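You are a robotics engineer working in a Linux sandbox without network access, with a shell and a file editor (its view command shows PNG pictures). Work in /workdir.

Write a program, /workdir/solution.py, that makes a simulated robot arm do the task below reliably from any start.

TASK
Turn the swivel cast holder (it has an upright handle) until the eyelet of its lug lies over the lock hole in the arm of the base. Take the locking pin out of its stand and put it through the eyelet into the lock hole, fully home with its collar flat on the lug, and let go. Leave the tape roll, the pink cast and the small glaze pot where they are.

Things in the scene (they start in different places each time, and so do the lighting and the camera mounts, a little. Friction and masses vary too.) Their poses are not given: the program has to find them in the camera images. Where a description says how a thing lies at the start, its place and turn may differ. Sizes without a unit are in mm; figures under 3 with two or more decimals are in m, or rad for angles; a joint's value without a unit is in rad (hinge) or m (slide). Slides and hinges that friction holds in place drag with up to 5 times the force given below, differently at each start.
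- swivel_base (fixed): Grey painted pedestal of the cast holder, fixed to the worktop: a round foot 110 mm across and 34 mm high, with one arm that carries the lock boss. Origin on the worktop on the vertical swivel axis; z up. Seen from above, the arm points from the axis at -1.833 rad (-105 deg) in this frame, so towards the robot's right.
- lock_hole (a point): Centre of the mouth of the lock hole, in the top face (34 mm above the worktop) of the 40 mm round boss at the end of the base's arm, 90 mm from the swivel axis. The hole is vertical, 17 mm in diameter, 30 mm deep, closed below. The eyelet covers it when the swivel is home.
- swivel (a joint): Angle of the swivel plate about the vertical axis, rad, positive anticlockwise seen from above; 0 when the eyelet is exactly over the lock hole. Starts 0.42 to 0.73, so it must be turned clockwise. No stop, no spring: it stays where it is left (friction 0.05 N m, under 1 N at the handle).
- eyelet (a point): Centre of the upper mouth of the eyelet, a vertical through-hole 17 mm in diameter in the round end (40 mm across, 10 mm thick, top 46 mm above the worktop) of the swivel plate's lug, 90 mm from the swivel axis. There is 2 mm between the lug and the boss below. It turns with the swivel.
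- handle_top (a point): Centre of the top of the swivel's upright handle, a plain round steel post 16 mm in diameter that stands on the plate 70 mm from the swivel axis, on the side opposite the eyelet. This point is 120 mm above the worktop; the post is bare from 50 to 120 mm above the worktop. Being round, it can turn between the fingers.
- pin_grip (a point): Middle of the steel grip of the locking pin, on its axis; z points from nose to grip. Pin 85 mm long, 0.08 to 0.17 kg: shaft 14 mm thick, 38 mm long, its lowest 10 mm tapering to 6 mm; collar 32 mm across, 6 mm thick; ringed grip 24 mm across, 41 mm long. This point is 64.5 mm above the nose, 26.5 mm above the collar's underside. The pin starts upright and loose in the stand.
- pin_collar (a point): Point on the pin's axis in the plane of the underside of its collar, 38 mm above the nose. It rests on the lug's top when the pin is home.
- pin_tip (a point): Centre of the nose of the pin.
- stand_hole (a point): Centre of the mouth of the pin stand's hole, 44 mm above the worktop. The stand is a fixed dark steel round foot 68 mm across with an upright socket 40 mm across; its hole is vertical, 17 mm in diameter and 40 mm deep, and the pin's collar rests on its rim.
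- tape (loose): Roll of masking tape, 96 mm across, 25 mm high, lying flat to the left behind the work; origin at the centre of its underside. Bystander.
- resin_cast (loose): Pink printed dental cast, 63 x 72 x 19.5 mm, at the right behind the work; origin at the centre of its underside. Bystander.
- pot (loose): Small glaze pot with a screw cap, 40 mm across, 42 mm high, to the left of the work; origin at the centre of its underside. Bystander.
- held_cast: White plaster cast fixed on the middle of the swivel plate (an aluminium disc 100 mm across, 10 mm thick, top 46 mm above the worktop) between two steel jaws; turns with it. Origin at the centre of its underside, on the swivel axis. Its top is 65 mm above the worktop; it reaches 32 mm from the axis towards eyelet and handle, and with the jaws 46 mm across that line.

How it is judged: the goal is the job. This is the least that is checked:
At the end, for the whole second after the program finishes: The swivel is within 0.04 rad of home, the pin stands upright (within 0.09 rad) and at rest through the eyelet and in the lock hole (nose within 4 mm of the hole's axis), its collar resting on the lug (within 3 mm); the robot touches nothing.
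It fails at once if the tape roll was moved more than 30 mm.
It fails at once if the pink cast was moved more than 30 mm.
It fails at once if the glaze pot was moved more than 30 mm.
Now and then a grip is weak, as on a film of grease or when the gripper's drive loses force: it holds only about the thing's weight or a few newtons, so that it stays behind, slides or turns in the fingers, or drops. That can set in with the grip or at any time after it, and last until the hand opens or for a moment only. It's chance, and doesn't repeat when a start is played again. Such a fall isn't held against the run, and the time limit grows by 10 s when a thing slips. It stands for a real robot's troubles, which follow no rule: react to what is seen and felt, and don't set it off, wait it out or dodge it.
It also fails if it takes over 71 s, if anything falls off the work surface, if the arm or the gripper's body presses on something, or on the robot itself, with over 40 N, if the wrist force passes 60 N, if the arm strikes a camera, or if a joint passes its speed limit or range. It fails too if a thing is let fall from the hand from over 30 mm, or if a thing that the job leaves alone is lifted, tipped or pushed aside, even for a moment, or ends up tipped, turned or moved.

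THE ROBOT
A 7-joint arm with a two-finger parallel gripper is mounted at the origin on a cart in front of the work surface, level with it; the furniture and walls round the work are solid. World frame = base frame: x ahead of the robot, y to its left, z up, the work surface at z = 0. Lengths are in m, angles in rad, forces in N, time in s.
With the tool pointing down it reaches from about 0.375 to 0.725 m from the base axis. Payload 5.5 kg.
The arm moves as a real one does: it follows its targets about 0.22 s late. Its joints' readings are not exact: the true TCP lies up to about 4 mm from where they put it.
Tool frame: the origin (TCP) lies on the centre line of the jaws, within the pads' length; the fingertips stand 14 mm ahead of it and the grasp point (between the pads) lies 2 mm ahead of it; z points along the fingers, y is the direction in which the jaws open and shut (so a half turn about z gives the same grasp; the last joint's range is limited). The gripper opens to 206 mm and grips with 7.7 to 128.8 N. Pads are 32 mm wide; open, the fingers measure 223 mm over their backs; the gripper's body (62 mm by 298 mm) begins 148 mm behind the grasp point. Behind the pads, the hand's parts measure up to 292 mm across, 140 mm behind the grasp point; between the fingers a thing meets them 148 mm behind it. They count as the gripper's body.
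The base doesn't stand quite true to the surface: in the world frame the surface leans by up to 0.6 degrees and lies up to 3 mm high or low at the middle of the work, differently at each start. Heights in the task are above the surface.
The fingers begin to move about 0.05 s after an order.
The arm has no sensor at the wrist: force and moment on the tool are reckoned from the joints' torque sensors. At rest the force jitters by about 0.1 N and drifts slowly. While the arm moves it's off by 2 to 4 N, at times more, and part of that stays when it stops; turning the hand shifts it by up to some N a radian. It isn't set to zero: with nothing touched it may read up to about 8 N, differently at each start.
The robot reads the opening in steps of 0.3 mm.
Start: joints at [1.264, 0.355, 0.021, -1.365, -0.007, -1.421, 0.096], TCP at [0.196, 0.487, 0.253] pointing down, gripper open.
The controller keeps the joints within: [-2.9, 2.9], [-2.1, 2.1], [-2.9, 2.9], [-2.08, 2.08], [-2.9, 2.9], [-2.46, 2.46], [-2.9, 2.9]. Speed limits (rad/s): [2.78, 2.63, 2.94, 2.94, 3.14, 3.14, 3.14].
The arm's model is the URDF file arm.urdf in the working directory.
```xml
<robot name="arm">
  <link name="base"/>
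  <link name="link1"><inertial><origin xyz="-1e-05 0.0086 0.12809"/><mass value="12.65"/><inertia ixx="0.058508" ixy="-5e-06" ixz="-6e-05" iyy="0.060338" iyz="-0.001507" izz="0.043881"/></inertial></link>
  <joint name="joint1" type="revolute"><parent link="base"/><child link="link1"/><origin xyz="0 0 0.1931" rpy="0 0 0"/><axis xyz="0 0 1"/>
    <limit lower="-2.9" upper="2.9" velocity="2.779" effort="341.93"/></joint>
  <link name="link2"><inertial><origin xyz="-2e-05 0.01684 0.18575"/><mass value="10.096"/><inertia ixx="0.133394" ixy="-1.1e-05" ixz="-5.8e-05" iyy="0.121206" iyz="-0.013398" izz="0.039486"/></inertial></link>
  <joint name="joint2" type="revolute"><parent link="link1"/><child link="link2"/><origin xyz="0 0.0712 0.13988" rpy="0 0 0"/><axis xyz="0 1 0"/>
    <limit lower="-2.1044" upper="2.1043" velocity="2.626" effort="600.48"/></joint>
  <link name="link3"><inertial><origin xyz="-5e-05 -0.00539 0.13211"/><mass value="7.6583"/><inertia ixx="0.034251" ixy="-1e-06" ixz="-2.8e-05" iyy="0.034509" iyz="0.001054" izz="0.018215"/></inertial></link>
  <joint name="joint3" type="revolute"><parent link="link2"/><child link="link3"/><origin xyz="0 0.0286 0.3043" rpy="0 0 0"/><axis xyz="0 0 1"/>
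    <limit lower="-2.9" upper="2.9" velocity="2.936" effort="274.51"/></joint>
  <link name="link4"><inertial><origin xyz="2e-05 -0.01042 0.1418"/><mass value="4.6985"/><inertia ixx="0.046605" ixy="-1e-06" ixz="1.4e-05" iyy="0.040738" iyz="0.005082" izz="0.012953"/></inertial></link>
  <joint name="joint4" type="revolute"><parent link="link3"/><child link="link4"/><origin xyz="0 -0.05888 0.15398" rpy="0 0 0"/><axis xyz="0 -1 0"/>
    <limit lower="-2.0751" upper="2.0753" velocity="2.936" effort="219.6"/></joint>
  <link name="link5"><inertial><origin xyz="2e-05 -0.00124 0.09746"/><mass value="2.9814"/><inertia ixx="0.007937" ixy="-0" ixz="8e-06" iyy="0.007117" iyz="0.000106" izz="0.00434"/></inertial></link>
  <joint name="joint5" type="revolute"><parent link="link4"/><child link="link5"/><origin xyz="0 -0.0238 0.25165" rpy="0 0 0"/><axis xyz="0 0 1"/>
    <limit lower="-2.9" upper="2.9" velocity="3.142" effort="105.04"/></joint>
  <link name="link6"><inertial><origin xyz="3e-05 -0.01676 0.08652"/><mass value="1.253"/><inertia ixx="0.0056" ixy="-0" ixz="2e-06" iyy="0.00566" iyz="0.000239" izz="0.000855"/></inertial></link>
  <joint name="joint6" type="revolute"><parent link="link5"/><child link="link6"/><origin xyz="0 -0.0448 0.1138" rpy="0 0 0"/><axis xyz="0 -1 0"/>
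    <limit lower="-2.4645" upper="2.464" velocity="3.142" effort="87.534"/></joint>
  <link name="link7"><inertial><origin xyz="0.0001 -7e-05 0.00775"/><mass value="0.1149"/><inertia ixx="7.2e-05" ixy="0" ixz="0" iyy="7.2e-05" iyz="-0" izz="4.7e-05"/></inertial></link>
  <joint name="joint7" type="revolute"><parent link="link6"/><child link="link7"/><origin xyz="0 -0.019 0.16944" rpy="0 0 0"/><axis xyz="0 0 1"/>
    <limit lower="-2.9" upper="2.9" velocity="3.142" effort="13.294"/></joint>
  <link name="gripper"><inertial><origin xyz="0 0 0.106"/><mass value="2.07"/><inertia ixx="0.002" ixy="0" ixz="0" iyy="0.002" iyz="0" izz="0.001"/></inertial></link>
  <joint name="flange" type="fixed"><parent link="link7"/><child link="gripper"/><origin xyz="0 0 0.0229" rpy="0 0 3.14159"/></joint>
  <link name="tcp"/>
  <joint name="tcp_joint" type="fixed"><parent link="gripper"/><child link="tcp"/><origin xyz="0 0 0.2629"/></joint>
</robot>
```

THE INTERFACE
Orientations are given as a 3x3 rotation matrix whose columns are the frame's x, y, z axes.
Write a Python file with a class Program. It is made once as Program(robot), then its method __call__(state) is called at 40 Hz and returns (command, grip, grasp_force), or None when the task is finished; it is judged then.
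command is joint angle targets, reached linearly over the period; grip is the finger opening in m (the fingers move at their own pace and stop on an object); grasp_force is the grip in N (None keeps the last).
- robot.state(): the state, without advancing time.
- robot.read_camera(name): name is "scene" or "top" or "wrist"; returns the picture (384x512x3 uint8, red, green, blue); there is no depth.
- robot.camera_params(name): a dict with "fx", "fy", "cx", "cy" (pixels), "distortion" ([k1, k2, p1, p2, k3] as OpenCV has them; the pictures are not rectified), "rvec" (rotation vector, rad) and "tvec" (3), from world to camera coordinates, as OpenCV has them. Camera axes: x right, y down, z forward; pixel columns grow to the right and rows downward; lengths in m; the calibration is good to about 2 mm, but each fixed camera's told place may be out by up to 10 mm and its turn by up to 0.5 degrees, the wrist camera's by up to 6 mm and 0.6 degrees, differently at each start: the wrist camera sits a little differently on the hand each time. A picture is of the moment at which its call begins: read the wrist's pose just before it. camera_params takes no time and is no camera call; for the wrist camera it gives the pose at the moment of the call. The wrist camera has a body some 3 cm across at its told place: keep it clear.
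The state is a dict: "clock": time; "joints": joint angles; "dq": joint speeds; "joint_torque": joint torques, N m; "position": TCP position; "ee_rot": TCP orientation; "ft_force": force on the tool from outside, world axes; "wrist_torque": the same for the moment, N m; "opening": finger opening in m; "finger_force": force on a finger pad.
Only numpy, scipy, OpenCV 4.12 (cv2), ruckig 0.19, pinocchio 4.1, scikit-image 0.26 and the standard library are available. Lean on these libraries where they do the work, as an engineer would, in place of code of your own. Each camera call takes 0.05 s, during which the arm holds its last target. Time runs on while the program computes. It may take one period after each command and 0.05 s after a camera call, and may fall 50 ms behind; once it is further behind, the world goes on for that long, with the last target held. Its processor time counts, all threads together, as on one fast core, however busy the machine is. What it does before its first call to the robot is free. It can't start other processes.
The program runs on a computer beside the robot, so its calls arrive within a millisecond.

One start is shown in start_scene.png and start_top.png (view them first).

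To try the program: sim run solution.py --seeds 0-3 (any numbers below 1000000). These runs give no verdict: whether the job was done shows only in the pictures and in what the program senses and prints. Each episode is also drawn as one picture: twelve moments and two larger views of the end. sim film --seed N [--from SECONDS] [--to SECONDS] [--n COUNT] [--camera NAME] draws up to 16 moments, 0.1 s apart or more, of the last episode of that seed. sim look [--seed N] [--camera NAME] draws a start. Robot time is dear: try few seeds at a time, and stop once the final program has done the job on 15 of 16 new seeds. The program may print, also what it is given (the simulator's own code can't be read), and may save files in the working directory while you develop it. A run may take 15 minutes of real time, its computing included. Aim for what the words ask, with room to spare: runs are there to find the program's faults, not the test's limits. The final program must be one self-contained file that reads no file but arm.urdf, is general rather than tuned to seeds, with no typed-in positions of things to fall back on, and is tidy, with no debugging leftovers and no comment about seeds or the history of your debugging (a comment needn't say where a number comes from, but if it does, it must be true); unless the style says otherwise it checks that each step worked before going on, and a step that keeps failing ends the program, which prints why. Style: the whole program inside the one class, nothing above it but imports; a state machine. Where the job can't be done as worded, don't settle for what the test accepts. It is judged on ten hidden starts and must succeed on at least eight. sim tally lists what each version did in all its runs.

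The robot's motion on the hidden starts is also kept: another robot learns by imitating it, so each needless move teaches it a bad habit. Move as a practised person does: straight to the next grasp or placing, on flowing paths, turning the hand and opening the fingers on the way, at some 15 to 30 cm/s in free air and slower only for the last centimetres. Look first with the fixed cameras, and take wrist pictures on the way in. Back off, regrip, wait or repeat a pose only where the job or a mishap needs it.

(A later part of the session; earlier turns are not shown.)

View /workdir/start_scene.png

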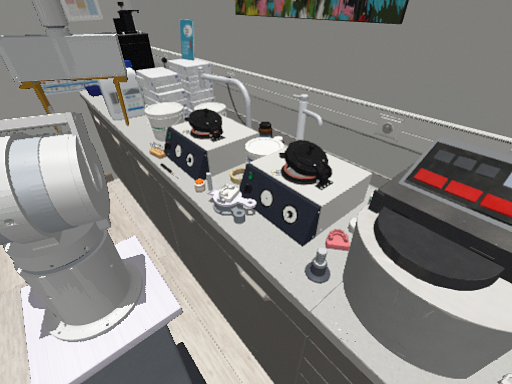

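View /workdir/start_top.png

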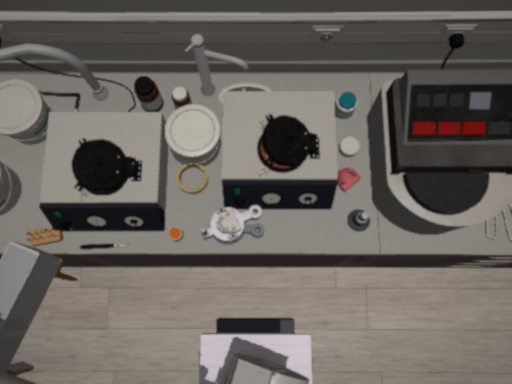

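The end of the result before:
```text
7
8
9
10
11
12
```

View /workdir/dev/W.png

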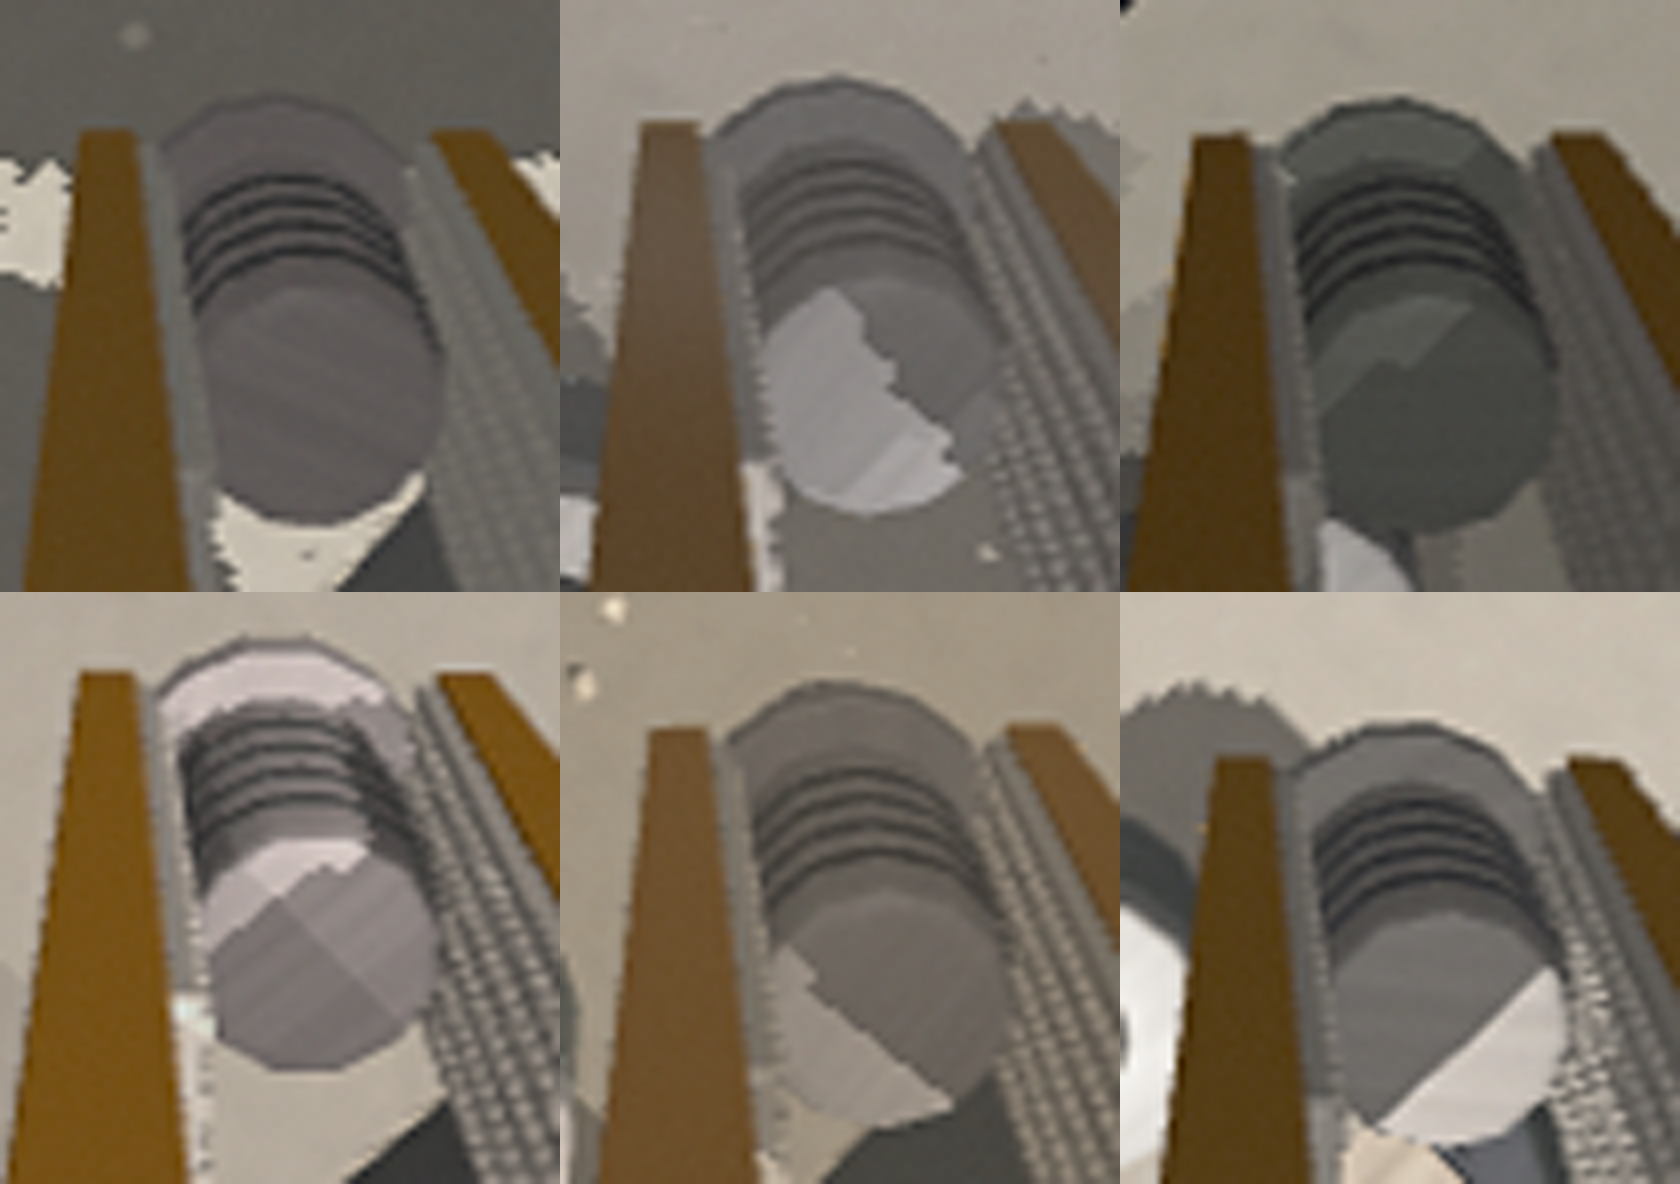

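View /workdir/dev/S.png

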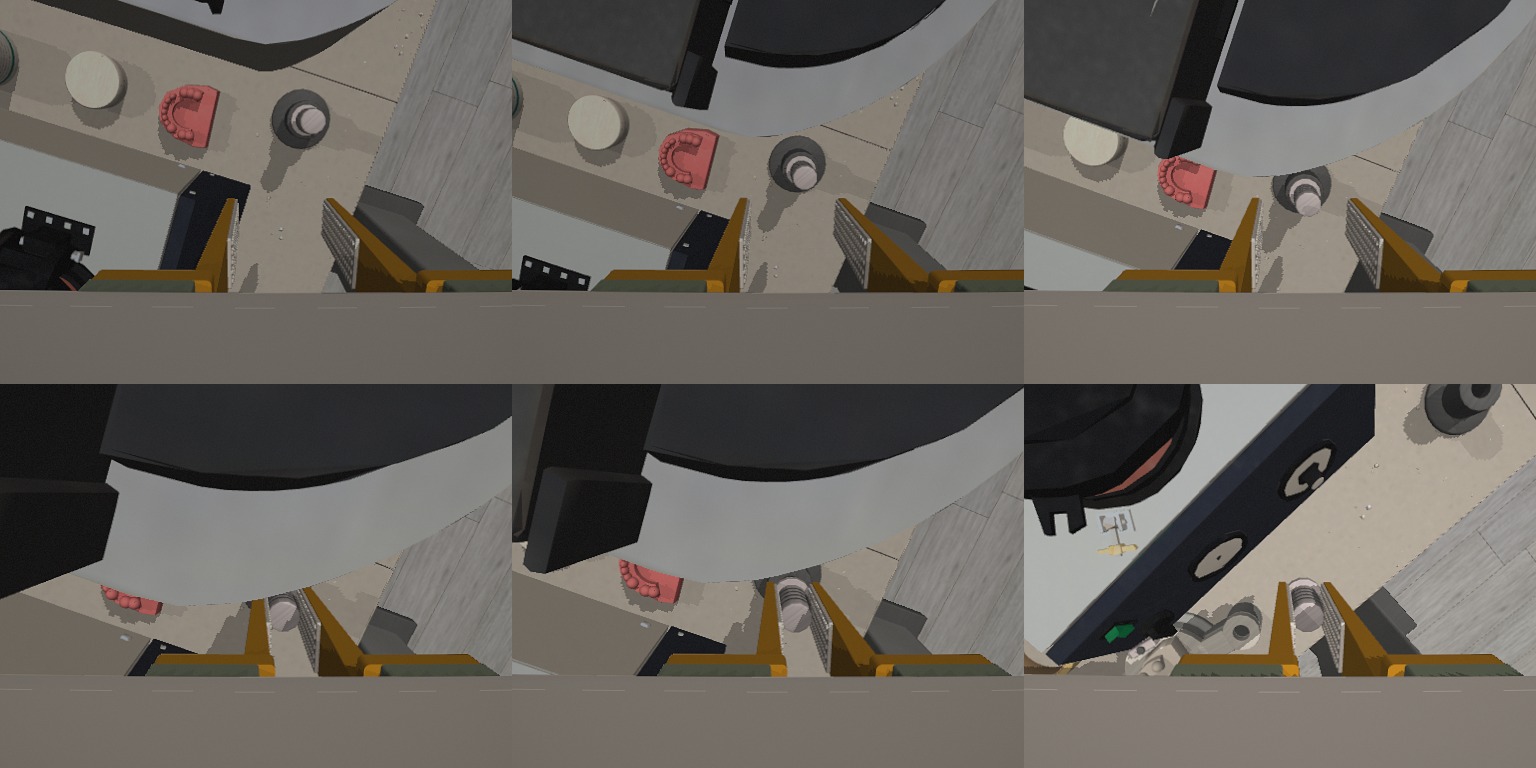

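```bash
cd /workdir; cat > dev/meas.py <<'E'
import sys,pickle,cv2,numpy as np,pinocchio as pin
sys.path.insert(0,'dev'); from off import *
import matplotlib
E
cat > dev/meas.py <<'E'
import sys,pickle,cv2,numpy as np,pinocchio as pin
sys.path.insert(0,'dev'); from off import *
def load(k):
    L=pickle.load(open('dev/logs/%03d.pkl'%k,'rb')); f=Fake(L['pics'][0]); p=Program(f)
    p.mount.mean=[x[3] for x in L['fits'] if x[0]=='mount'][-1]
    def view(i): f.p=L['pics'][i]; return p.picture(f.p[0])
    return L,p,view
def ray(v,uv):
    x=cv2.undistortPoints(np.array(uv,float).reshape(1,1,2),v.matrix,v.distortion).ravel(); d=v.camera.rotation@np.r_[x,1]; return v.camera.translation.copy(),d/np.linalg.norm(d)
def tri(*R):
    A=sum(np.eye(3)-np.outer(d,d) for c,d in R); return np.linalg.solve(A,sum((np.eye(3)-np.outer(d,d))@c for c,d in R))
if __name__=='__main__':
    L,p,view=load(3)
    print('black corner',1000*tri(ray(view(8),(198,109)),ray(view(9),(176,154)),ray(view(10),(103,177)),ray(view(11),(126,158))))
    print('lid corner',1000*tri(ray(view(8),(214,46)),ray(view(9),(196,87)),ray(view(10),(101,66)),ray(view(11),(134,66))))
    for z in (.19,.2,.21,.22,.23):
        print(z,[ (lambda c,d:(1000*(c+d*(z-c[2])/d[2]))[:2].round())(*ray(view(i),uv)) for i,uv in ((8,(250,136)),(9,(240,176)),(10,(195,220)),(11,(205,198)),(10,(400,168)),(10,(100,202)))])
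    zs=np.arange(-.012,.062,.001); rows=[]
    for k in range(6):
        L,p,view=load(k); v=view([f[1] for f in L['fits'] if f[0]=='held'][2])
        g=cv2.cvtColor(v.image,cv2.COLOR_RGB2GRAY).astype(np.float32)
        # rectify to the plane y=0 of the tool at radius 12 and to the pin's top plane
        X=np.arange(-.016,.034,.0001); Y=np.arange(-.016,.016,.0001); A,B=np.meshgrid(X[::-1],Y,indexing='ij')
        uv=p.project(v,p.apply(v.hand,np.c_[A.ravel(),B.ravel(),0*A.ravel()+.028-.047])).reshape(*A.shape,2).astype(np.float32)
        im=cv2.remap(v.image[...,::-1].copy(),uv,None,cv2.INTER_CUBIC)
        for x in range(-15,34,5): cv2.line(im,(150,339-x*10),(170,339-x*10),(0,255,0),1)
        cv2.circle(im,(160,339),107,(0,0,255),1); rows.append(im)
        uv=p.project(v,p.apply(v.hand,np.c_[zs*0+.0116,zs*0-.003,.028-zs])).astype(np.float32)
        pr=cv2.remap(g,uv[None],None,cv2.INTER_CUBIC)[0]
        print(k,[round(zs[i]*1000) for i in range(1,len(zs)-1) if pr[i]<pr[i-1] and pr[i]<=pr[i+1] and pr[i]<pr[max(i-3,0):i+4].max()-8])
    cv2.imwrite('dev/W.png',np.hstack(rows))
E
python dev/meas.py
```

View /workdir/dev/W.png

```text
black corner [ 559.88 -354.6   216.83]
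lid corner [ 556.85 -385.75  241.9 ]
0.19 [array([ 528., -350.]), array([ 525., -348.]), array([ 531., -342.]), array([ 531., -343.]), array([ 466., -388.]), array([ 568., -337.])]
0.2 [array([ 528., -350.]), array([ 526., -350.]), array([ 531., -346.]), array([ 531., -346.]), array([ 470., -388.]), array([ 564., -341.])]
0.21 [array([ 528., -351.]), array([ 526., -352.]), array([ 530., -350.]), array([ 530., -349.]), array([ 475., -388.]), array([ 561., -345.])]
0.22 [array([ 528., -351.]), array([ 526., -353.]), array([ 530., -353.]), array([ 530., -352.]), array([ 480., -388.]), array([ 557., -349.])]
0.23 [array([ 528., -352.]), array([ 526., -355.]), array([ 529., -357.]), array([ 529., -355.]), array([ 484., -388.]), array([ 554., -353.])]
0 [17, 24, 32, 40, 48]
1 [8, 15, 23, 31, 39, 55]
2 [18, 26, 34, 41]
3 [11, 17, 25, 34, 43]
4 [9, 17, 25, 33, 42, 50]
5 [17, 24, 31, 39]
```

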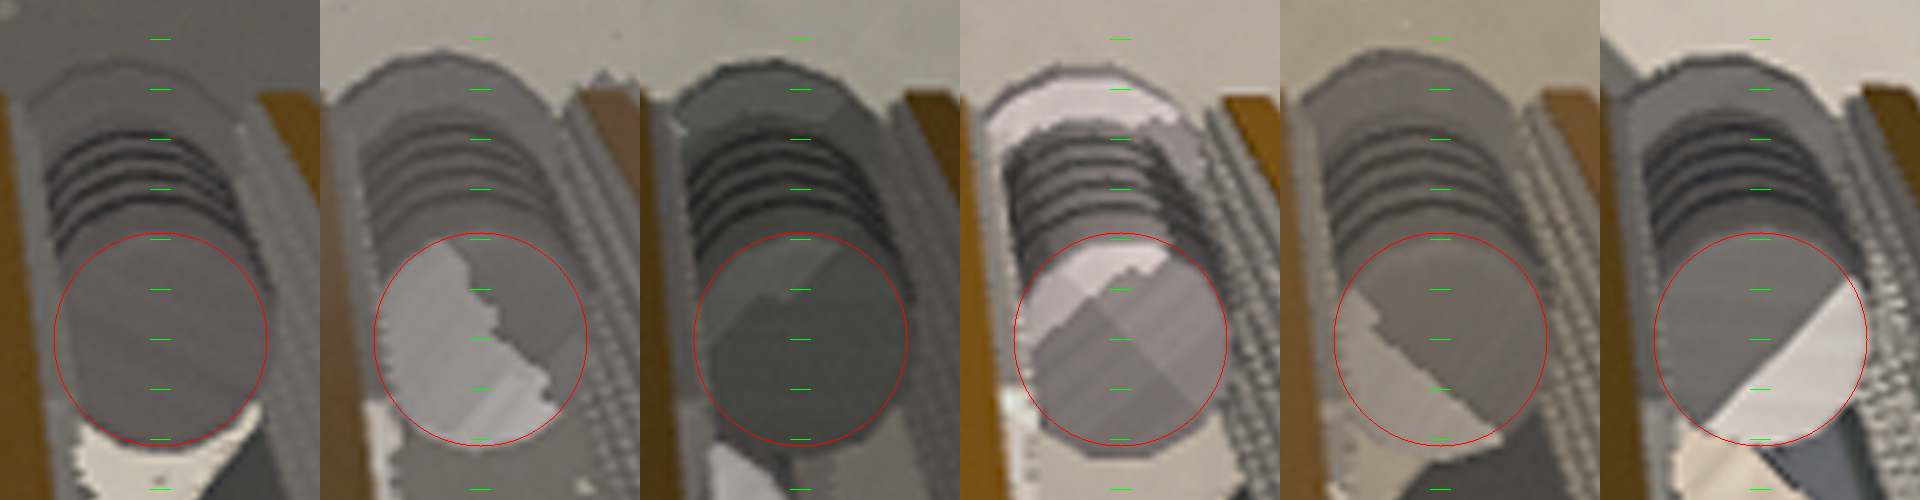

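```bash
cd /workdir; cp solution.py dev/v1.py; python - <<'E'
s=open('solution.py').read()
def sub(a,b,new):
    global s
    i=s.index(a); j=s.index(b,i) if b else len(s); s=s[:i]+new+s[j:]
sub("    # Upright cylinders in","    def __init__",'''    # Parts in their own frames. Solids are upright cylinders (x, radius, bottom, top);
    # rims are the circles that show as edges (x, radius, height).
    BASE = SimpleNamespace(
        solids=((0.09, 0.020, 0.0, 0.034),),
        rims=((0.09, 0.020, 0.0), (0.09, 0.020, 0.034), (0.09, 0.0085, 0.034)))
    PLATE = SimpleNamespace(
        solids=((0.0, 0.050, 0.036, 0.046), (0.09, 0.020, 0.036, 0.046), (-0.07, 0.008, 0.050, 0.1185)),
        rims=((0.0, 0.050, 0.036), (0.0, 0.050, 0.046), (0.09, 0.020, 0.036), (0.09, 0.020, 0.046),
              (0.09, 0.0085, 0.046), (-0.07, 0.0072, 0.120)))
    STAND = SimpleNamespace(
        solids=((0.0, 0.034, 0.0, 0.006), (0.0, 0.020, 0.006, 0.044)),
        rims=((0.0, 0.034, 0.0), (0.0, 0.034, 0.006), (0.0, 0.020, 0.006), (0.0, 0.020, 0.044)))
    PIN = SimpleNamespace(      # origin at the underside of the collar
        solids=((0.0, 0.007, -0.028, 0.0), (0.0, 0.016, 0.0, 0.006), (0.0, 0.012, 0.006, 0.043)),
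        rims=((0.0, 0.003, -0.038), (0.0, 0.016, 0.0), (0.0, 0.016, 0.006), (0.0, 0.0107, 0.047)))
    LOCK_RADIUS, HANDLE_RADIUS, LUG_TOP, STAND_TOP = 0.09, 0.07, 0.046, 0.044
    SHAFT, GRIP_MIDDLE = 0.038, 0.0265      # below and above the underside of the collar

    HANDLE_GRASP = 0.108    # TCP above the worktop
    PIN_SQUEEZE = 28.0      # the pin slides in the fingers before the wrist's force limit is reached
    # These angles keep the hand's long body clear of the machines beside and behind the work.
    HANDLE_YAW = 0.25       # from the direction of the lug
    STAND_YAW, LOCK_YAW, LEAN = -1.22, -0.6, 0.1

''')
sub("        self.states = {","        self.visits",'''        self.states = {state.__name__: state for state in (
            self.survey, self.reach_handle, self.turn_swivel, self.reach_pin, self.grasp_pin, self.lift_pin,
            self.carry_pin, self.insert_pin, self.check_pin, self.return_pin, self.find_pin)}
''')
sub("        self.held = None ","    def __call__",'''        self.held = None        # middle of the pin's grip x, y, z in the tool frame, its tilt in the jaws
        self.loose = None       # the pin when it is neither held nor in the stand

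''')
sub("    def reach_handle(self)","    # ---------------------------------------------------------------- poses",'''    def reach_handle(self):
        """Swing over the handle, measuring the swivel on the way in, and grasp it."""
        self.opening = 0.07
        self.move(self.handle_pose(0.10))
        yield from self.until(0.9)
        self.calibrate_mount(self.picture("wrist"))
        if not (yield from self.descend(self.handle_pose, self.see_swivel)):
            return self.give_up("the wrist camera does not show the swivel where the top camera did")
        if not (yield from self.grasp(0.016, 8.0)):
            yield from self.let_go()
            self.loosen(self.swivel, [0.004, 0.004, 0, 0, 0.05])
            return self.retry("reach_handle", "the handle is not between the fingers")
        return "turn_swivel"

    def turn_swivel(self):
        """Lead the handle round the axis until the eyelet is over the lock hole."""
        arm, lug = self.swivel.mean[3:]
        start = self.handle_pose(lug=lug)
        self.stroke(lambda s: self.handle_pose(lug=lug + s * (arm - lug)) - start,
                    abs(arm - lug) * self.HANDLE_RADIUS, speed=0.08)
        yield from self.until(0.0)
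        yield from self.wait(self.LAG + 0.05)
        self.swivel.mean[4] = arm
        self.loosen(self.swivel, [0, 0, 0, 0, 0.05])
        if not (yield from self.keep_looking(self.see_swivel)):
            yield from self.let_go()
            return self.retry("survey", "the swivel is not seen at home after the turn")
        if abs(self.swivel_angle()) > 0.02:
            return self.retry("turn_swivel", f"the swivel is {self.swivel_angle():.3f} rad from home")
        yield from self.let_go()
        return "reach_pin"

    def reach_pin(self):
        """Pass over to the stand and come down round the pin, measuring it on the way in."""
        self.opening = 0.065
        self.move(self.stand_pose(0.085))
        yield from self.until(0.3)
        self.see_stand(self.picture("wrist"))
        if not (yield from self.descend(self.stand_pose, self.see_stand)):
            return self.retry("find_pin", "the wrist camera does not show the pin in its stand")
        return "grasp_pin"

    def grasp_pin(self):
        if not (yield from self.grasp(0.024, self.PIN_SQUEEZE)):
            yield from self.let_go()
            return self.retry("find_pin", "the pin is not between the fingers")
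        self.take_hold(self.stand_parts(self.stand.mean)[1][0])
        return "lift_pin"

    def lift_pin(self):
        """Draw the pin out of the stand, and look whether it comes along."""
        start = self.now["position"][2]
        self.move(self.goal + [0, 0, self.SHAFT + 0.022, 0, 0], speed=0.13)
        while self.strokes and self.now["position"][2] < start + 0.02:
            yield
        if self.see_slip(self.picture("wrist")) or not self.holding():
            return self.retry("return_pin", "the pin slips as it is lifted")
        return "carry_pin"

    def carry_pin(self):
        """Bring the nose over the eyelet, keeping an eye on the pin and on the swivel."""
        self.move(self.hole_pose(self.lock_point(), self.LOCK_YAW, self.SHAFT + 0.018))
        for seconds_left in (0.55, 0.05):
            yield from self.until(seconds_left, self.holding)
            if not self.holding():
                return self.retry("find_pin", "the pin has dropped")
            view = self.picture("wrist")
            if self.see_slip(view):
                print(f"{self.now['clock']:.1f} s: the pin has shifted in the fingers")
                self.move(self.hole_pose(self.lock_point(), self.LOCK_YAW, self.SHAFT + 0.018))
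        self.see_swivel(view)
        return "insert_pin"

    def insert_pin(self):
        gap = yield from self.seat(self.lock_point(), self.LOCK_YAW)
        if gap is None:
            return self.retry("find_pin", "the pin has slipped out of the fingers")
        if abs(gap) > 0.005:
            self.move(self.hole_pose(self.lock_point(), self.LOCK_YAW, self.SHAFT + 0.018), speed=0.12)
            yield from self.arrive()
            self.loosen(self.swivel, [0.002, 0.002, 0.001, 0, 0.02])
            return self.retry("carry_pin", f"the pin stops {1000 * gap:.0f} mm short of home")
        yield from self.let_go()
        return "check_pin"

    def check_pin(self):
        yield from self.arrive(0.01)
        if (yield from self.keep_looking(self.see_locked)):
            print("Done: the swivel is home and locked.")
            return None
        return self.retry("find_pin", "the pin is not seen in the lock")

    def return_pin(self):
        """Stand a badly held pin back in its stand, to take a fresh grip."""
        yield from self.arrive(0.003)
        if self.holding():
            self.see_slip(self.picture("wrist"))
            gap = yield from self.seat(self.stand.mean[:3] + [0, 0, self.STAND_TOP], self.STAND_YAW)
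            if gap is not None and gap > 0.02:
                return self.give_up("the pin does not go back into its stand")
        self.held, self.opening = None, 0.05
        yield from self.wait(0.25)
        self.loosen(self.stand, [0, 0, 0, 0.001, 0.001])
        if not (yield from self.keep_looking(self.see_stand)):
            return self.retry("find_pin", "the pin is not back in its stand")
        self.move(self.stand_pose(), speed=0.12)
        return "grasp_pin"

    def find_pin(self):
        self.held, self.opening = None, 0.1
        self.halt()
        self.move(np.r_[self.goal[:2], 0.25, self.goal[3], 0])
        yield from self.arrive()
        yield from self.wait(1.0)
        for name in ("wrist", "top", "scene"):
            self.picture(name)
        return self.give_up("the pin is lost")

    # ---------------------------------------------------------------- actions shared by the states

    def descend(self, pose_at, see):
        """Curve down to pose_at(0), passing the top of the thing only once the wrist camera has seen it."""
        yield from self.until(0.3)
        self.move(pose_at(0.045), speed=0.12)
        yield from self.until(0.45)
        if not (yield from self.keep_looking(see)):
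            return False
        self.move(pose_at(0.0), speed=0.12)
        yield from self.until(0.4)
        see(self.picture("wrist"))
        self.move(pose_at(0.0), speed=0.05)
        return True

    def grasp(self, width, force):
        """Close on a thing of this width as the hand arrives; true if it is then between the fingers."""
        self.opening = width + 0.018
        yield from self.arrive(0.003)
        self.opening, self.squeeze = 0.0, force
        for _ in range(20):
            yield
            if self.now["finger_force"] > 0.7 * force and self.now["opening"] < width + 0.003:
                break
        self.halt()
        return abs(self.now["opening"] - width) < 0.003

    def take_hold(self, pin_frame):
        """Start to track the pin in the fingers, given where it stood."""
        local = self.hand().actInv(pin_frame)
        middle, axis = local.act(np.array([0, 0, self.GRIP_MIDDLE])), local.rotation[:, 2]
        self.held = self.belief([middle[0], 0, middle[2], np.arctan2(axis[0], -axis[2])], [0.001, 0.0005, 0.001, 0.01])

    def holding(self):
        return abs(self.now["opening"] - 0.024) < 0.004

    def let_go(self):
        self.held, self.opening = None, self.now["opening"] + 0.035
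        yield from self.wait(0.1)
        self.move(self.goal + [0, 0, 0.055, 0, 0])
        yield from self.until(0.3)

    def seat(self, mouth, yaw):
        """Lower the held pin into a hole until it is felt to stop.

        Returns the height of its collar above the mouth, or None if it has left the fingers.
        """
        self.move(self.hole_pose(mouth, yaw, 0.003), speed=0.05)
        self.move_sideways_now(self.hole_pose(mouth, yaw, 0.003)) if False else None
        forces, slowed = [], False
        while self.holding():
            forces.append(self.now["ft_force"][2])
            push = np.mean(forces[-2:]) - np.median(forces[-30:])
            near = self.collar()[2] - mouth[2] < 0.006
            if push > (4.0 if near else 9.0) or slowed and not self.strokes:
                break
            if not slowed and self.time_left() < 0.15:
                self.move(self.hole_pose(mouth, yaw, -0.007), speed=0.01)
                slowed = True
            yield
        self.halt()
        if self.holding():
            self.see_slip(self.picture("wrist"))
            return self.collar()[2] - mouth[2]

'''.replace("        self.move_sideways_now(self.hole_pose(mouth, yaw, 0.003)) if False else None\n",""))
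sub("    def stand_pose(","    def lock_point",'''    def stand_pose(self, above=0.0):
        collar = self.stand_parts(self.stand.mean)[1][0].translation
        return np.r_[collar + [0, 0, self.GRIP_MIDDLE + above], self.STAND_YAW, -self.LEAN]

    def collar(self):
        return self.held_parts(self.held.mean, self.hand())[0][0].translation

''')
sub("    def lock_pose(","    # ---------------------------------------------------------------- motion",'''    def hole_pose(self, mouth, yaw, above):
        """The hand pose that holds the pin upright with its collar this far above the mouth of a hole."""
        pitch = -self.held.mean[3]
        offset = self.attitude(yaw, pitch) @ self.held.mean[:3]
        return np.r_[mouth + [0, 0, self.GRIP_MIDDLE + above] - offset, yaw, pitch]

''')
sub("    def until(","    # ---------------------------------------------------------------- cameras",'''    def time_left(self):
        return max((s.timing.duration - s.time for s in self.strokes), default=0.0)

    def until(self, seconds_left, all_well=lambda: True):
        """Wait until the strokes have this long left to run."""
        while self.time_left() > seconds_left and all_well():
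            yield

    def arrive(self, tolerance=0.002):
        yield from self.until(0.0)
        for _ in range(20):
            if np.linalg.norm(self.now["position"] - self.goal[:3]) < tolerance:
                break
            yield

''')
s=s.replace("    PERIOD = 0.025\n","    PERIOD, LAG = 0.025, 0.22\n")
sub("    def held_parts(","    def see_swivel",'''    def held_parts(self, p, hand):
        middle = hand * pin.SE3(self.attitude(0, -p[3]), p[:3].copy())
        return ((middle * self.frame([0, 0, -self.GRIP_MIDDLE]), self.PIN),)

''')
sub("    def see_held(","    def calibrate_mount",'''    def see_slip(self, view):
        """Measure the pin in the fingers; true if it has shifted there since the last look."""
        def parts_at(p):
            return self.held_parts(p, view.hand)

        def ends(belief):
            return self.project(view, self.apply(parts_at(belief.mean)[0][0], np.array([[0, 0, 0], [0, 0, 0.047]])))

        shifted = self.belief(self.held.mean, [0.0015, 0.0003, 0.012, 0.1])
        shifted_fit = self.fit_parts(view, shifted, parts_at)
        self.loosen(self.held, [0.0003, 0.0, 0.0003, 0.01])
        steady_fit = self.fit_parts(view, self.held, parts_at)
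        if shifted_fit > steady_fit + 0.1 and np.abs(ends(shifted) - ends(self.held)).max() > 1.2:
            self.held = shifted
            return True
        return False

    def see_locked(self, view):
        self.loose = self.belief(self.lock_point(), [0.0015, 0.0015, 0.003])
        seen = self.fit_parts(view, self.loose, lambda p: ((self.frame(p), self.PIN),))
        return seen and np.linalg.norm(self.loose.mean - self.lock_point()) < 0.006

''')
sub("    @staticmethod\n    def outline","    def hidden",'''    @staticmethod
    def outline(shape, eye):
        """Points and tangents of a part's rims and side lines, as seen from the eye."""
        points, tangents = [], []
        for x, radius, height in shape.rims:
            angle = np.linspace(0, 2 * np.pi, int(24 + 1500 * radius), endpoint=False)
            ring = np.c_[np.cos(angle), np.sin(angle), 0 * angle]
            points.append(radius * ring + [x, 0, height])
            tangents.append(np.cross([0, 0, 1.0], ring))
        for x, radius, bottom, top in shape.solids:
            distance = np.hypot(eye[0] - x, eye[1])
            if distance > radius:
                count = int((top - bottom) * distance / np.linalg.norm(eye) / 0.0015)
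                heights = np.outer(np.linspace(bottom, top, count + 2)[1:-1], [0, 0, 1])
                for side in (-1, 1):
                    angle = np.arctan2(eye[1], eye[0] - x) + side * np.arccos(radius / distance)
                    points.append(heights + [x + radius * np.cos(angle), radius * np.sin(angle), 0])
                    tangents.append(np.tile([0, 0, 1.0], (count, 1)))
        return np.vstack(points), np.vstack(tangents)

''')
sub("        for frame, cylinders in parts:\n            start, ray","        if view.hand is not None",'''        for frame, shape in parts:
            start, ray = rays(frame)
            for x, radius, bottom, top in shape.solids:
                ends = (np.array([[bottom + 1e-4], [top - 1e-4]]) - start[:, 2]) / ray[:, 2]
                first, last = np.maximum(ends.min(0), 0), ends.max(0)
                side = start[:, :2] - [x, 0]
                nearest = np.clip(-(side * ray[:, :2]).sum(1) / (ray[:, :2] ** 2).sum(1), first, last)
                miss = np.linalg.norm(side + nearest[:, None] * ray[:, :2], axis=1)
                hidden |= (first < last) & (miss < radius - 2e-5)
''')
s=s.replace("for frame, cylinders in parts:\n            outline, along = self.outline(cylinders,","for frame, shape in parts:\n            outline, along = self.outline(shape,")
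sub("    def fit_edges(",None,'''    def fit_edges(self, view, image, belief, frames_at, points, tangents, signed=False):
        """Update a belief from the edges in an image, as an iterated Kalman filter does.

        frames_at(parameters) gives one frame for each set of outline points and tangents.
        Returns the share of the outline that was found, or 0 (and no update) if that is too small.
        """
        def pixels_at(p, step=0.0):
            return self.project(view, np.vstack([self.apply(frame, a + step * b)
                                                 for frame, a, b in zip(frames_at(p), points, tangents)]))

        def linearise(p):
            pixels = pixels_at(p)
            along = pixels_at(p, 1e-4) - pixels
            motion = np.stack([pixels_at(p + step) - pixels for step in 1e-5 * np.eye(len(p))], -1) / 1e-5
            return pixels, along[:, ::-1] * [1, -1] / np.linalg.norm(along, axis=1, keepdims=True), motion

        def edges(places, normals):
            """Contrast and strength (0 to 1) of the edges along the outline at places[point, candidate]."""
            places, normals = places.astype(np.float32), normals.astype(np.float32)
            u, v = (np.atleast_3d(cv2.remap(slope, places, None, cv2.INTER_LINEAR)) for slope in slopes)
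            across = u * normals[:, 0, None, None] + v * normals[:, 1, None, None]
            power = np.square(np.maximum(across, 0) if signed else across) @ average
            aligned = power / ((u * u + v * v) @ average + 1e-6)
            contrast = np.sqrt(power)
            faint = 0.015 * (cv2.remap(brightness, places, None, cv2.INTER_NEAREST) + np.float32(12))
            return contrast, aligned ** 2 * contrast / (contrast + faint)

        if sum(map(len, points)) < 30:
            return 0.0
        slopes = [cv2.Sobel(image, cv2.CV_32F, *order, scale=1 / 8) for order in ((1, 0), (0, 1))]
        average = np.full(image.shape[2], 1 / image.shape[2], np.float32)
        brightness = cv2.blur(cv2.cvtColor(view.image, cv2.COLOR_RGB2GRAY), (7, 7))

        # Start from the best place on a grid along the two directions that are most in doubt in the image.
        pixels, normals, motion = linearise(belief.mean)
        root = np.linalg.cholesky(belief.cov)
        _, doubt, directions = np.linalg.svd(np.vstack(motion @ root) / np.sqrt(len(pixels)), full_matrices=False)
        axes = [np.linspace(-2.5, 2.5, 2 * int(min(3 * d + 1, 15)) + 1) * min(1, 10 / d) for d in doubt[:2]]
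        grid = np.stack(np.meshgrid(*axes), -1).reshape(-1, 2)
        changes = grid @ directions[:2] @ root.T
        few = slice(None, None, max(len(pixels) // 90, 1))
        strength = edges(pixels[few, None] + (motion[few] @ changes.T).swapaxes(1, 2), normals[few])[1]
        change = changes[(strength.mean(0) - 0.005 * (grid ** 2).sum(1)).argmax()]

        prior = np.linalg.inv(belief.cov)
        for window in (3.0, 2.0, 1.5, 1.5):
            pixels, normals, motion = linearise(belief.mean + change)
            jacobian = np.einsum("ni,nik->nk", normals, motion)
            steps = np.arange(-window - 0.25, window + 0.3, 0.25)
            contrast, strength = edges(pixels[:, None] + steps[:, None] * normals[:, None], normals)
            peaks = (contrast[:, 1:-1] >= contrast[:, :-2]) & (contrast[:, 1:-1] > contrast[:, 2:])
            merit = peaks * strength[:, 1:-1]
            best = (merit * np.exp(-0.5 * (steps[1:-1] / window) ** 2)).argmax(1)
            quality, misfit = merit[np.arange(len(best)), best], steps[1:-1][best]
            gaps = misfit + jacobian @ change
            for _ in range(3):
                weights = quality / (1 + (misfit / (0.4 * window)) ** 2) / 1.5 ** 2
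                information = prior + (jacobian.T * weights) @ jacobian
                change = np.linalg.solve(information, jacobian.T @ (weights * gaps))
                misfit = gaps - jacobian @ change
        support = np.mean((quality > 0.3) & (abs(misfit) < 1.0))
        if support < 0.42:
            return 0.0
        belief.mean, belief.cov = belief.mean + change, np.linalg.inv(information)
        return support
''')
open('solution.py','w').write(s)
m=open('dev/mk.py').read().replace("belief, estimate, pixels,","belief, belief.mean + change, pixels,")
open('dev/mk.py','w').write(m)
E
cat > dev/replay.py <<'E'
import sys,pickle,time,cv2,numpy as np
sys.path.insert(0,'dev'); from off import Fake,tile,sheet
from run import Base
tiles=[]
class D(Base):
    def report(s,view,b,e,px,q,m,sup):
        n=[k for k in ('mount','swivel','stand','held','loose') if getattr(s,k) is b]; n=n[0] if n else 'other'
        print('  ',n,e*1000,'sup %.2f n %d'%(sup,len(q)),end='')
        if n in ('held','other','loose'): tiles.append(tile(view,px,q,m,'%s %.2f'%(n,sup),190))
np.set_printoptions(precision=1,suppress=True,linewidth=200)
for k in map(int,sys.argv[1:]):
    L=pickle.load(open('dev/logs/%03d.pkl'%k,'rb')); f=Fake(L['pics'][0]); p=D(f); print('log',k)
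    first={n:e for n,i,st,e,*_ in L['fits'][::-1]}
    p.swivel=p.belief(first['swivel']+[.012,-.012,0,.04,-.04],[.012,.012,.003,.05,.05]); p.stand=p.belief(first['stand']*[1,1,0,0,0]+[-.012,.015,0,0,0],[.012,.012,.004,.0005,.0005])
    for n,i,st,e,*_ in L['fits']:
        f.p=L['pics'][i]; v=p.picture('wrist'); t=time.process_time()
        if n=='mount': p.calibrate_mount(v)
        if n=='swivel':
            if st=='turn_swivel': p.swivel.mean[4]=p.swivel.mean[3]; p.loosen(p.swivel,[0,0,0,0,.05])
            p.see_swivel(v)
        if n=='stand': p.see_stand(v)
        if n=='held':
            if p.held is None: p.take_hold(p.stand_parts(p.stand.mean)[1][0]); print('   init',p.held.mean*1000); continue
            print(p.see_slip(v),end='')
            if st=='insert_pin': print(' gap',round(1000*(p.collar()[2]-p.lock_point()[2]),1),end='')
        print('  %d ms'%((time.process_time()-t)*1000))
    p.held=None; f.p=L['pics'][-1]; print(p.see_locked(p.picture('wrist')),p.lock_point()*1000)
sheet(tiles,'dev/W.png',9)
E
python dev/mk.py; OMP_NUM_THREADS=1 python dev/replay.py 0 1 2 3 4 5
```

View /workdir/dev/W.png

```text
log 0
   mount [-0.3 -0.1 -0.9  0.6  0.4  3.3] sup 0.98 n 112  35 ms
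   mount [-1.  -0.1 -0.3  0.7  1.7  1.7] sup 1.00 n 112  16 ms
   swivel [  474.6   -20.     -3.8 -1851.9 -1242.3] sup 0.69 n 386  28 ms
   swivel [  474.7   -19.7    -3.8 -1852.  -1240.5] sup 0.71 n 393  17 ms
   swivel [  474.1   -19.6    -4.  -1851.7 -1854.6] sup 0.55 n 310  20 ms
   swivel [  474.2   -19.4    -4.1 -1851.2 -1858.3] sup 0.60 n 353  25 ms
   stand [ 442.9 -266.6   -5.    -0.6   -0.1] sup 0.89 n 276  30 ms
   stand [ 442.9 -265.9   -5.    -0.5   -0.1] sup 0.84 n 275  22 ms
   stand [ 442.9 -265.6   -5.3   -0.5   -0. ] sup 0.87 n 279  23 ms
   init [-0.8  0.   0.4  1.5]
   other [  0.9   0.1  -1.4 -35.3] sup 0.79 n 63   held [-0.1  0.4  0.2 -5. ] sup 0.67 n 63True  83 ms
   other [ 1.2  0.  -2.2 -5.3] sup 0.98 n 55   held [  1.1   0.   -1.8 -20. ] sup 0.89 n 55False  40 ms
   swivel [  473.5   -17.7    -3.5 -1851.3 -1859.9] sup 0.72 n 198  15 ms
   other [  0.2   0.   -9.  207.6] sup 0.78 n 55   held [  1.2   0.   -2.2 -12.4] sup 0.93 n 55False  41 ms
   swivel [  473.7   -17.5    -3.5 -1852.1 -1859.7] sup 0.59 n 225  16 ms
   other [ 1.4 -0.  -5.7 42. ] sup 0.95 n 62   held [ 1.3 -0.  -3.  -4.8] sup 0.73 n 62True gap 3.6  42 ms
   loose [ 448.6 -104.    43.5] sup 0.83 n 104True [ 448.4 -103.9   42.5]
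log 1
   mount [-0.7  0.3 -1.1 -0.5  0.2 -0. ] sup 0.98 n 112  31 ms
   mount [-1.5  0.3 -1.2 -0.6  1.7 -1.2] sup 1.00 n 112  18 ms
   swivel [  478.1   -57.7    -2.7 -1844.9 -1122.2] sup 0.67 n 387  39 ms
   swivel [  477.9   -57.5    -2.5 -1845.1 -1121.2] sup 0.66 n 393  25 ms
   swivel [  477.    -57.7    -2.1 -1844.2 -1847.8] sup 0.58 n 305  24 ms
   swivel [  476.9   -57.5    -2.1 -1844.2 -1847.3] sup 0.67 n 351  24 ms
   stand [ 501.9 -300.2   -1.7   -0.5   -0.1] sup 0.89 n 272  30 ms
   stand [ 502.  -299.7   -1.9   -0.5   -0.1] sup 0.90 n 277  23 ms
   stand [ 501.9 -299.3   -2.3   -0.5   -0.2] sup 0.81 n 275  20 ms
   init [0.3 0.  1.7 1.1]
   other [ 0.8  0.   7.  16.6] sup 0.76 n 63   held [ 1.8 -0.1  2.3  9.2] sup 0.67 n 63False  79 ms
   other [  2.1  -0.1  -3.2 -10.1] sup 0.90 n 63   held [ 1.6 -0.   2.2 13.7] sup 0.65 n 63True  54 ms
   swivel [  476.7   -57.2    -1.9 -1844.6 -1847.5] sup 0.69 n 59  17 ms
   other [  2.1  -0.1  -3.5 -11.9] sup 0.81 n 62   held [  2.1  -0.1  -3.4 -11. ] sup 0.84 n 62False  54 ms
   swivel [  477.    -55.6    -1.8 -1844.5 -1848.1] sup 0.53 n 206  25 ms
   other [ 1.9 -0.2 -3.  36.3] sup 0.94 n 62   held [ 2.3 -0.2 -3.3  2.9] sup 0.73 n 62True gap 4.7  54 ms
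   loose [ 453.9 -143.    44.3] sup 0.81 n 104True [ 452.5 -142.2   44.2]
log 2
   mount [-0.1 -0.6 -1.2 -0.5  0.1  4. ] sup 1.00 n 112  25 ms
   mount [ 0.2 -0.9 -0.7 -0.8 -0.4  4.9] sup 1.00 n 112  14 ms
   swivel [  470.6   -56.5     1.5 -1897.2 -1429.2] sup 0.77 n 370  35 ms
   swivel [  470.2   -56.1     1.5 -1896.6 -1426.9] sup 0.69 n 398  25 ms
   swivel [  469.7   -55.5     2.  -1897.7 -1882.8] sup 0.61 n 297  24 ms
   swivel [  469.5   -55.5     2.2 -1897.9 -1896.1] sup 0.57 n 292  25 ms
   swivel [  469.5   -55.4     2.2 -1898.5 -1898.3] sup 0.74 n 353  23 ms
   stand [ 558.6 -296.9   -1.1    0.1    0.1] sup 0.88 n 267  36 ms
   stand [ 558.6 -296.4   -0.9    0.2    0.2] sup 0.87 n 276  21 ms
   stand [ 558.7 -295.9   -0.9    0.2    0.2] sup 0.83 n 275  25 ms
   init [-0.2  0.   2.   1. ]
   other [  0.8   0.1  -2.7 -13.1] sup 0.78 n 64   held [-0.6  0.4  1.5 -7.2] sup 0.81 n 64False  80 ms
   other [ 0.3  0.5 -0.  -3.9] sup 0.88 n 57   held [-0.3  0.5  1.4 -7.4] sup 0.84 n 57False  56 ms
   swivel [  469.4   -54.7     2.4 -1898.3 -1898.5] sup 0.79 n 38  20 ms
   other [ -0.8   0.5  -6.8 210.7] sup 0.75 n 57   held [-0.3  0.5  1.3 -9.4] sup 0.86 n 57False  65 ms
   swivel [  470.    -53.9     2.4 -1899.1 -1897.4] sup 0.64 n 227  26 ms
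   other [-0.5  0.4  7.6 84.7] sup 0.72 n 57   held [-0.2  0.4  1.4 -2.6] sup 0.60 n 57True gap -7.6  61 ms
   loose [ 442.5 -139.1   47.9] sup 0.89 n 104True [ 441.  -139.1   48.4]
log 3
   mount [-0.4  3.7 -0.6 -3.8 -0.1 -2.5] sup 0.99 n 112  24 ms
   mount [-0.8  3.5  0.1 -4.2  0.7 -3.2] sup 0.99 n 112  18 ms
   swivel [  477.5    85.2    -0.2 -1782.4 -1077.4] sup 0.73 n 399  24 ms
   swivel [  477.4    85.4    -0.2 -1783.6 -1074.7] sup 0.74 n 406  17 ms
   swivel [  476.2    85.4    -0.3 -1783.6 -1786.8] sup 0.57 n 291  17 ms
   swivel [  476.     85.4    -0.4 -1783.9 -1787.3] sup 0.66 n 344  16 ms
   stand [ 476.2 -321.4   -0.9   -0.2    0.2] sup 0.91 n 276  22 ms
   stand [ 476.5 -320.8   -0.5   -0.1    0.3] sup 0.90 n 276  20 ms
   stand [ 476.5 -320.3   -0.7   -0.1    0.3] sup 0.69 n 274  16 ms
   init [-0.1  0.   2.3  1.3]
   other [  0.3  -0.   -1.2 -39.2] sup 0.86 n 63   held [0.7 0.1 2.5 7.7] sup 0.59 n 63True  92 ms
   other [  0.8  -0.   -2.2 -27.9] sup 0.95 n 63   held [  0.6  -0.   -1.8 -31.6] sup 0.95 n 63False  36 ms
   swivel [  476.2    86.8     0.  -1784.5 -1785.8] sup 0.80 n 178  14 ms
   other [  0.9  -0.1  -2.6 -22.3] sup 0.90 n 62   held [  0.8  -0.1  -2.2 -27. ] sup 0.97 n 62False  36 ms
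   swivel [  476.     86.9    -0.1 -1784.5 -1784.8] sup 0.57 n 215  13 ms
   other [ 0.8 -0.1 -2.8 24.3] sup 0.94 n 62   held [  1.   -0.1  -2.3 -16.6] sup 0.73 n 62True gap 3.5  37 ms
   loose [458.5  -1.5  45.9] sup 0.85 n 104True [456.9  -1.1  45.9]
log 4
   mount [-2.  -1.1 -3.  -0.8 -0.7  5.3] sup 0.96 n 112  17 ms
   mount [-1.6 -1.3 -3.  -1.3 -0.8  6.9] sup 1.00 n 112  11 ms
   swivel [  458.1   -37.7     2.1 -1804.9 -1148.2] sup 0.76 n 390  31 ms
   swivel [  457.8   -37.4     2.1 -1804.9 -1148.1] sup 0.77 n 394  24 ms
   swivel [  456.7   -37.3     1.9 -1805.1 -1807.6] sup 0.58 n 305  25 ms
   swivel [  456.5   -37.1     2.  -1805.9 -1805.9] sup 0.70 n 352  24 ms
   stand [ 444.3 -301.8    1.3   -0.1    0.4] sup 0.90 n 277  34 ms
   stand [ 444.5 -301.3    2.    -0.     0.5] sup 0.89 n 275  29 ms
   stand [ 444.5 -300.9    1.9   -0.     0.5] sup 0.85 n 281  22 ms
   init [0.3 0.  1.6 0.9]
   other [ -0.3   0.   -7.  200. ] sup 0.73 n 63   held [ 1.4 -0.   1.9  3.7] sup 0.63 n 63False  82 ms
   other [  1.7  -0.   -3.3 -28. ] sup 0.89 n 63   held [ 1.5 -0.   1.9 11.3] sup 0.67 n 63True  61 ms
   swivel [  456.3   -35.3     2.6 -1806.6 -1804.3] sup 0.87 n 166  26 ms
   other [  1.9  -0.1  -4.1 -31.5] sup 0.89 n 63   held [  1.8  -0.   -3.7 -30.1] sup 0.90 n 63False  60 ms
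   swivel [  456.6   -35.      2.5 -1806.7 -1804. ] sup 0.57 n 226  24 ms
   other [ 1.9 -0.  -4.7 30. ] sup 0.87 n 63   held [  2.   -0.1  -3.8 -23.7] sup 0.62 n 63True gap 4.9  60 ms
   loose [ 437.2 -123.7   48.2] sup 0.90 n 107True [ 435.7 -122.5   48.5]
log 5
   mount [-1.5 -3.6 -3.4  1.4 -1.4 -3. ] sup 1.00 n 112  24 ms
   mount [-1.8 -3.7 -3.8  0.6 -1.1 -4. ] sup 1.00 n 112  16 ms
   swivel [  460.8    82.5    -2.3 -1935.6 -1428.7] sup 0.73 n 379  43 ms
   swivel [  460.6    83.     -2.1 -1933.9 -1427. ] sup 0.78 n 411  25 ms
   swivel [  460.3    83.8    -1.9 -1933.9 -1915.5] sup 0.64 n 305  24 ms
   swivel [  460.2    84.     -1.8 -1934.6 -1925.4] sup 0.63 n 306  23 ms
   swivel [  459.9    83.1    -2.1 -1934.6 -1925.6] sup 0.71 n 338  23 ms
   stand [ 438.1 -166.9   -3.2   -0.1    0.1] sup 0.83 n 276  29 ms
   stand [ 438.2 -165.9   -3.1   -0.     0.1] sup 0.85 n 277  21 ms
   stand [ 438.2 -165.    -3.5    0.1    0. ] sup 0.84 n 279  22 ms
   init [0.2 0.  3.1 0.7]
   other [0.5 0.  0.1 3.3] sup 0.83 n 63   held [-0.3  0.2  2.7 -1.4] sup 0.86 n 63False  111 ms
   other [0.1 0.2 1.9 4.4] sup 0.91 n 57   held [-0.2  0.3  2.6  0.5] sup 0.91 n 57False  42 ms
   swivel [  459.9    84.7    -1.7 -1934.5 -1925.7] sup 0.60 n 181  19 ms
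   other [0.2 0.2 1.6 6.1] sup 0.91 n 57   held [-0.1  0.3  2.5  2.6] sup 0.95 n 57False  40 ms
   swivel [  460.3    85.3    -1.9 -1934.6 -1926.9] sup 0.58 n 216  15 ms
   other [-0.1  0.3  3.  50.6] sup 0.82 n 57   held [-0.   0.3  2.4 12.2] sup 0.60 n 57True gap -0.3  45 ms
   loose [429.8   0.4  43.5] sup 0.86 n 105True [428.6   1.1  44.1]
```

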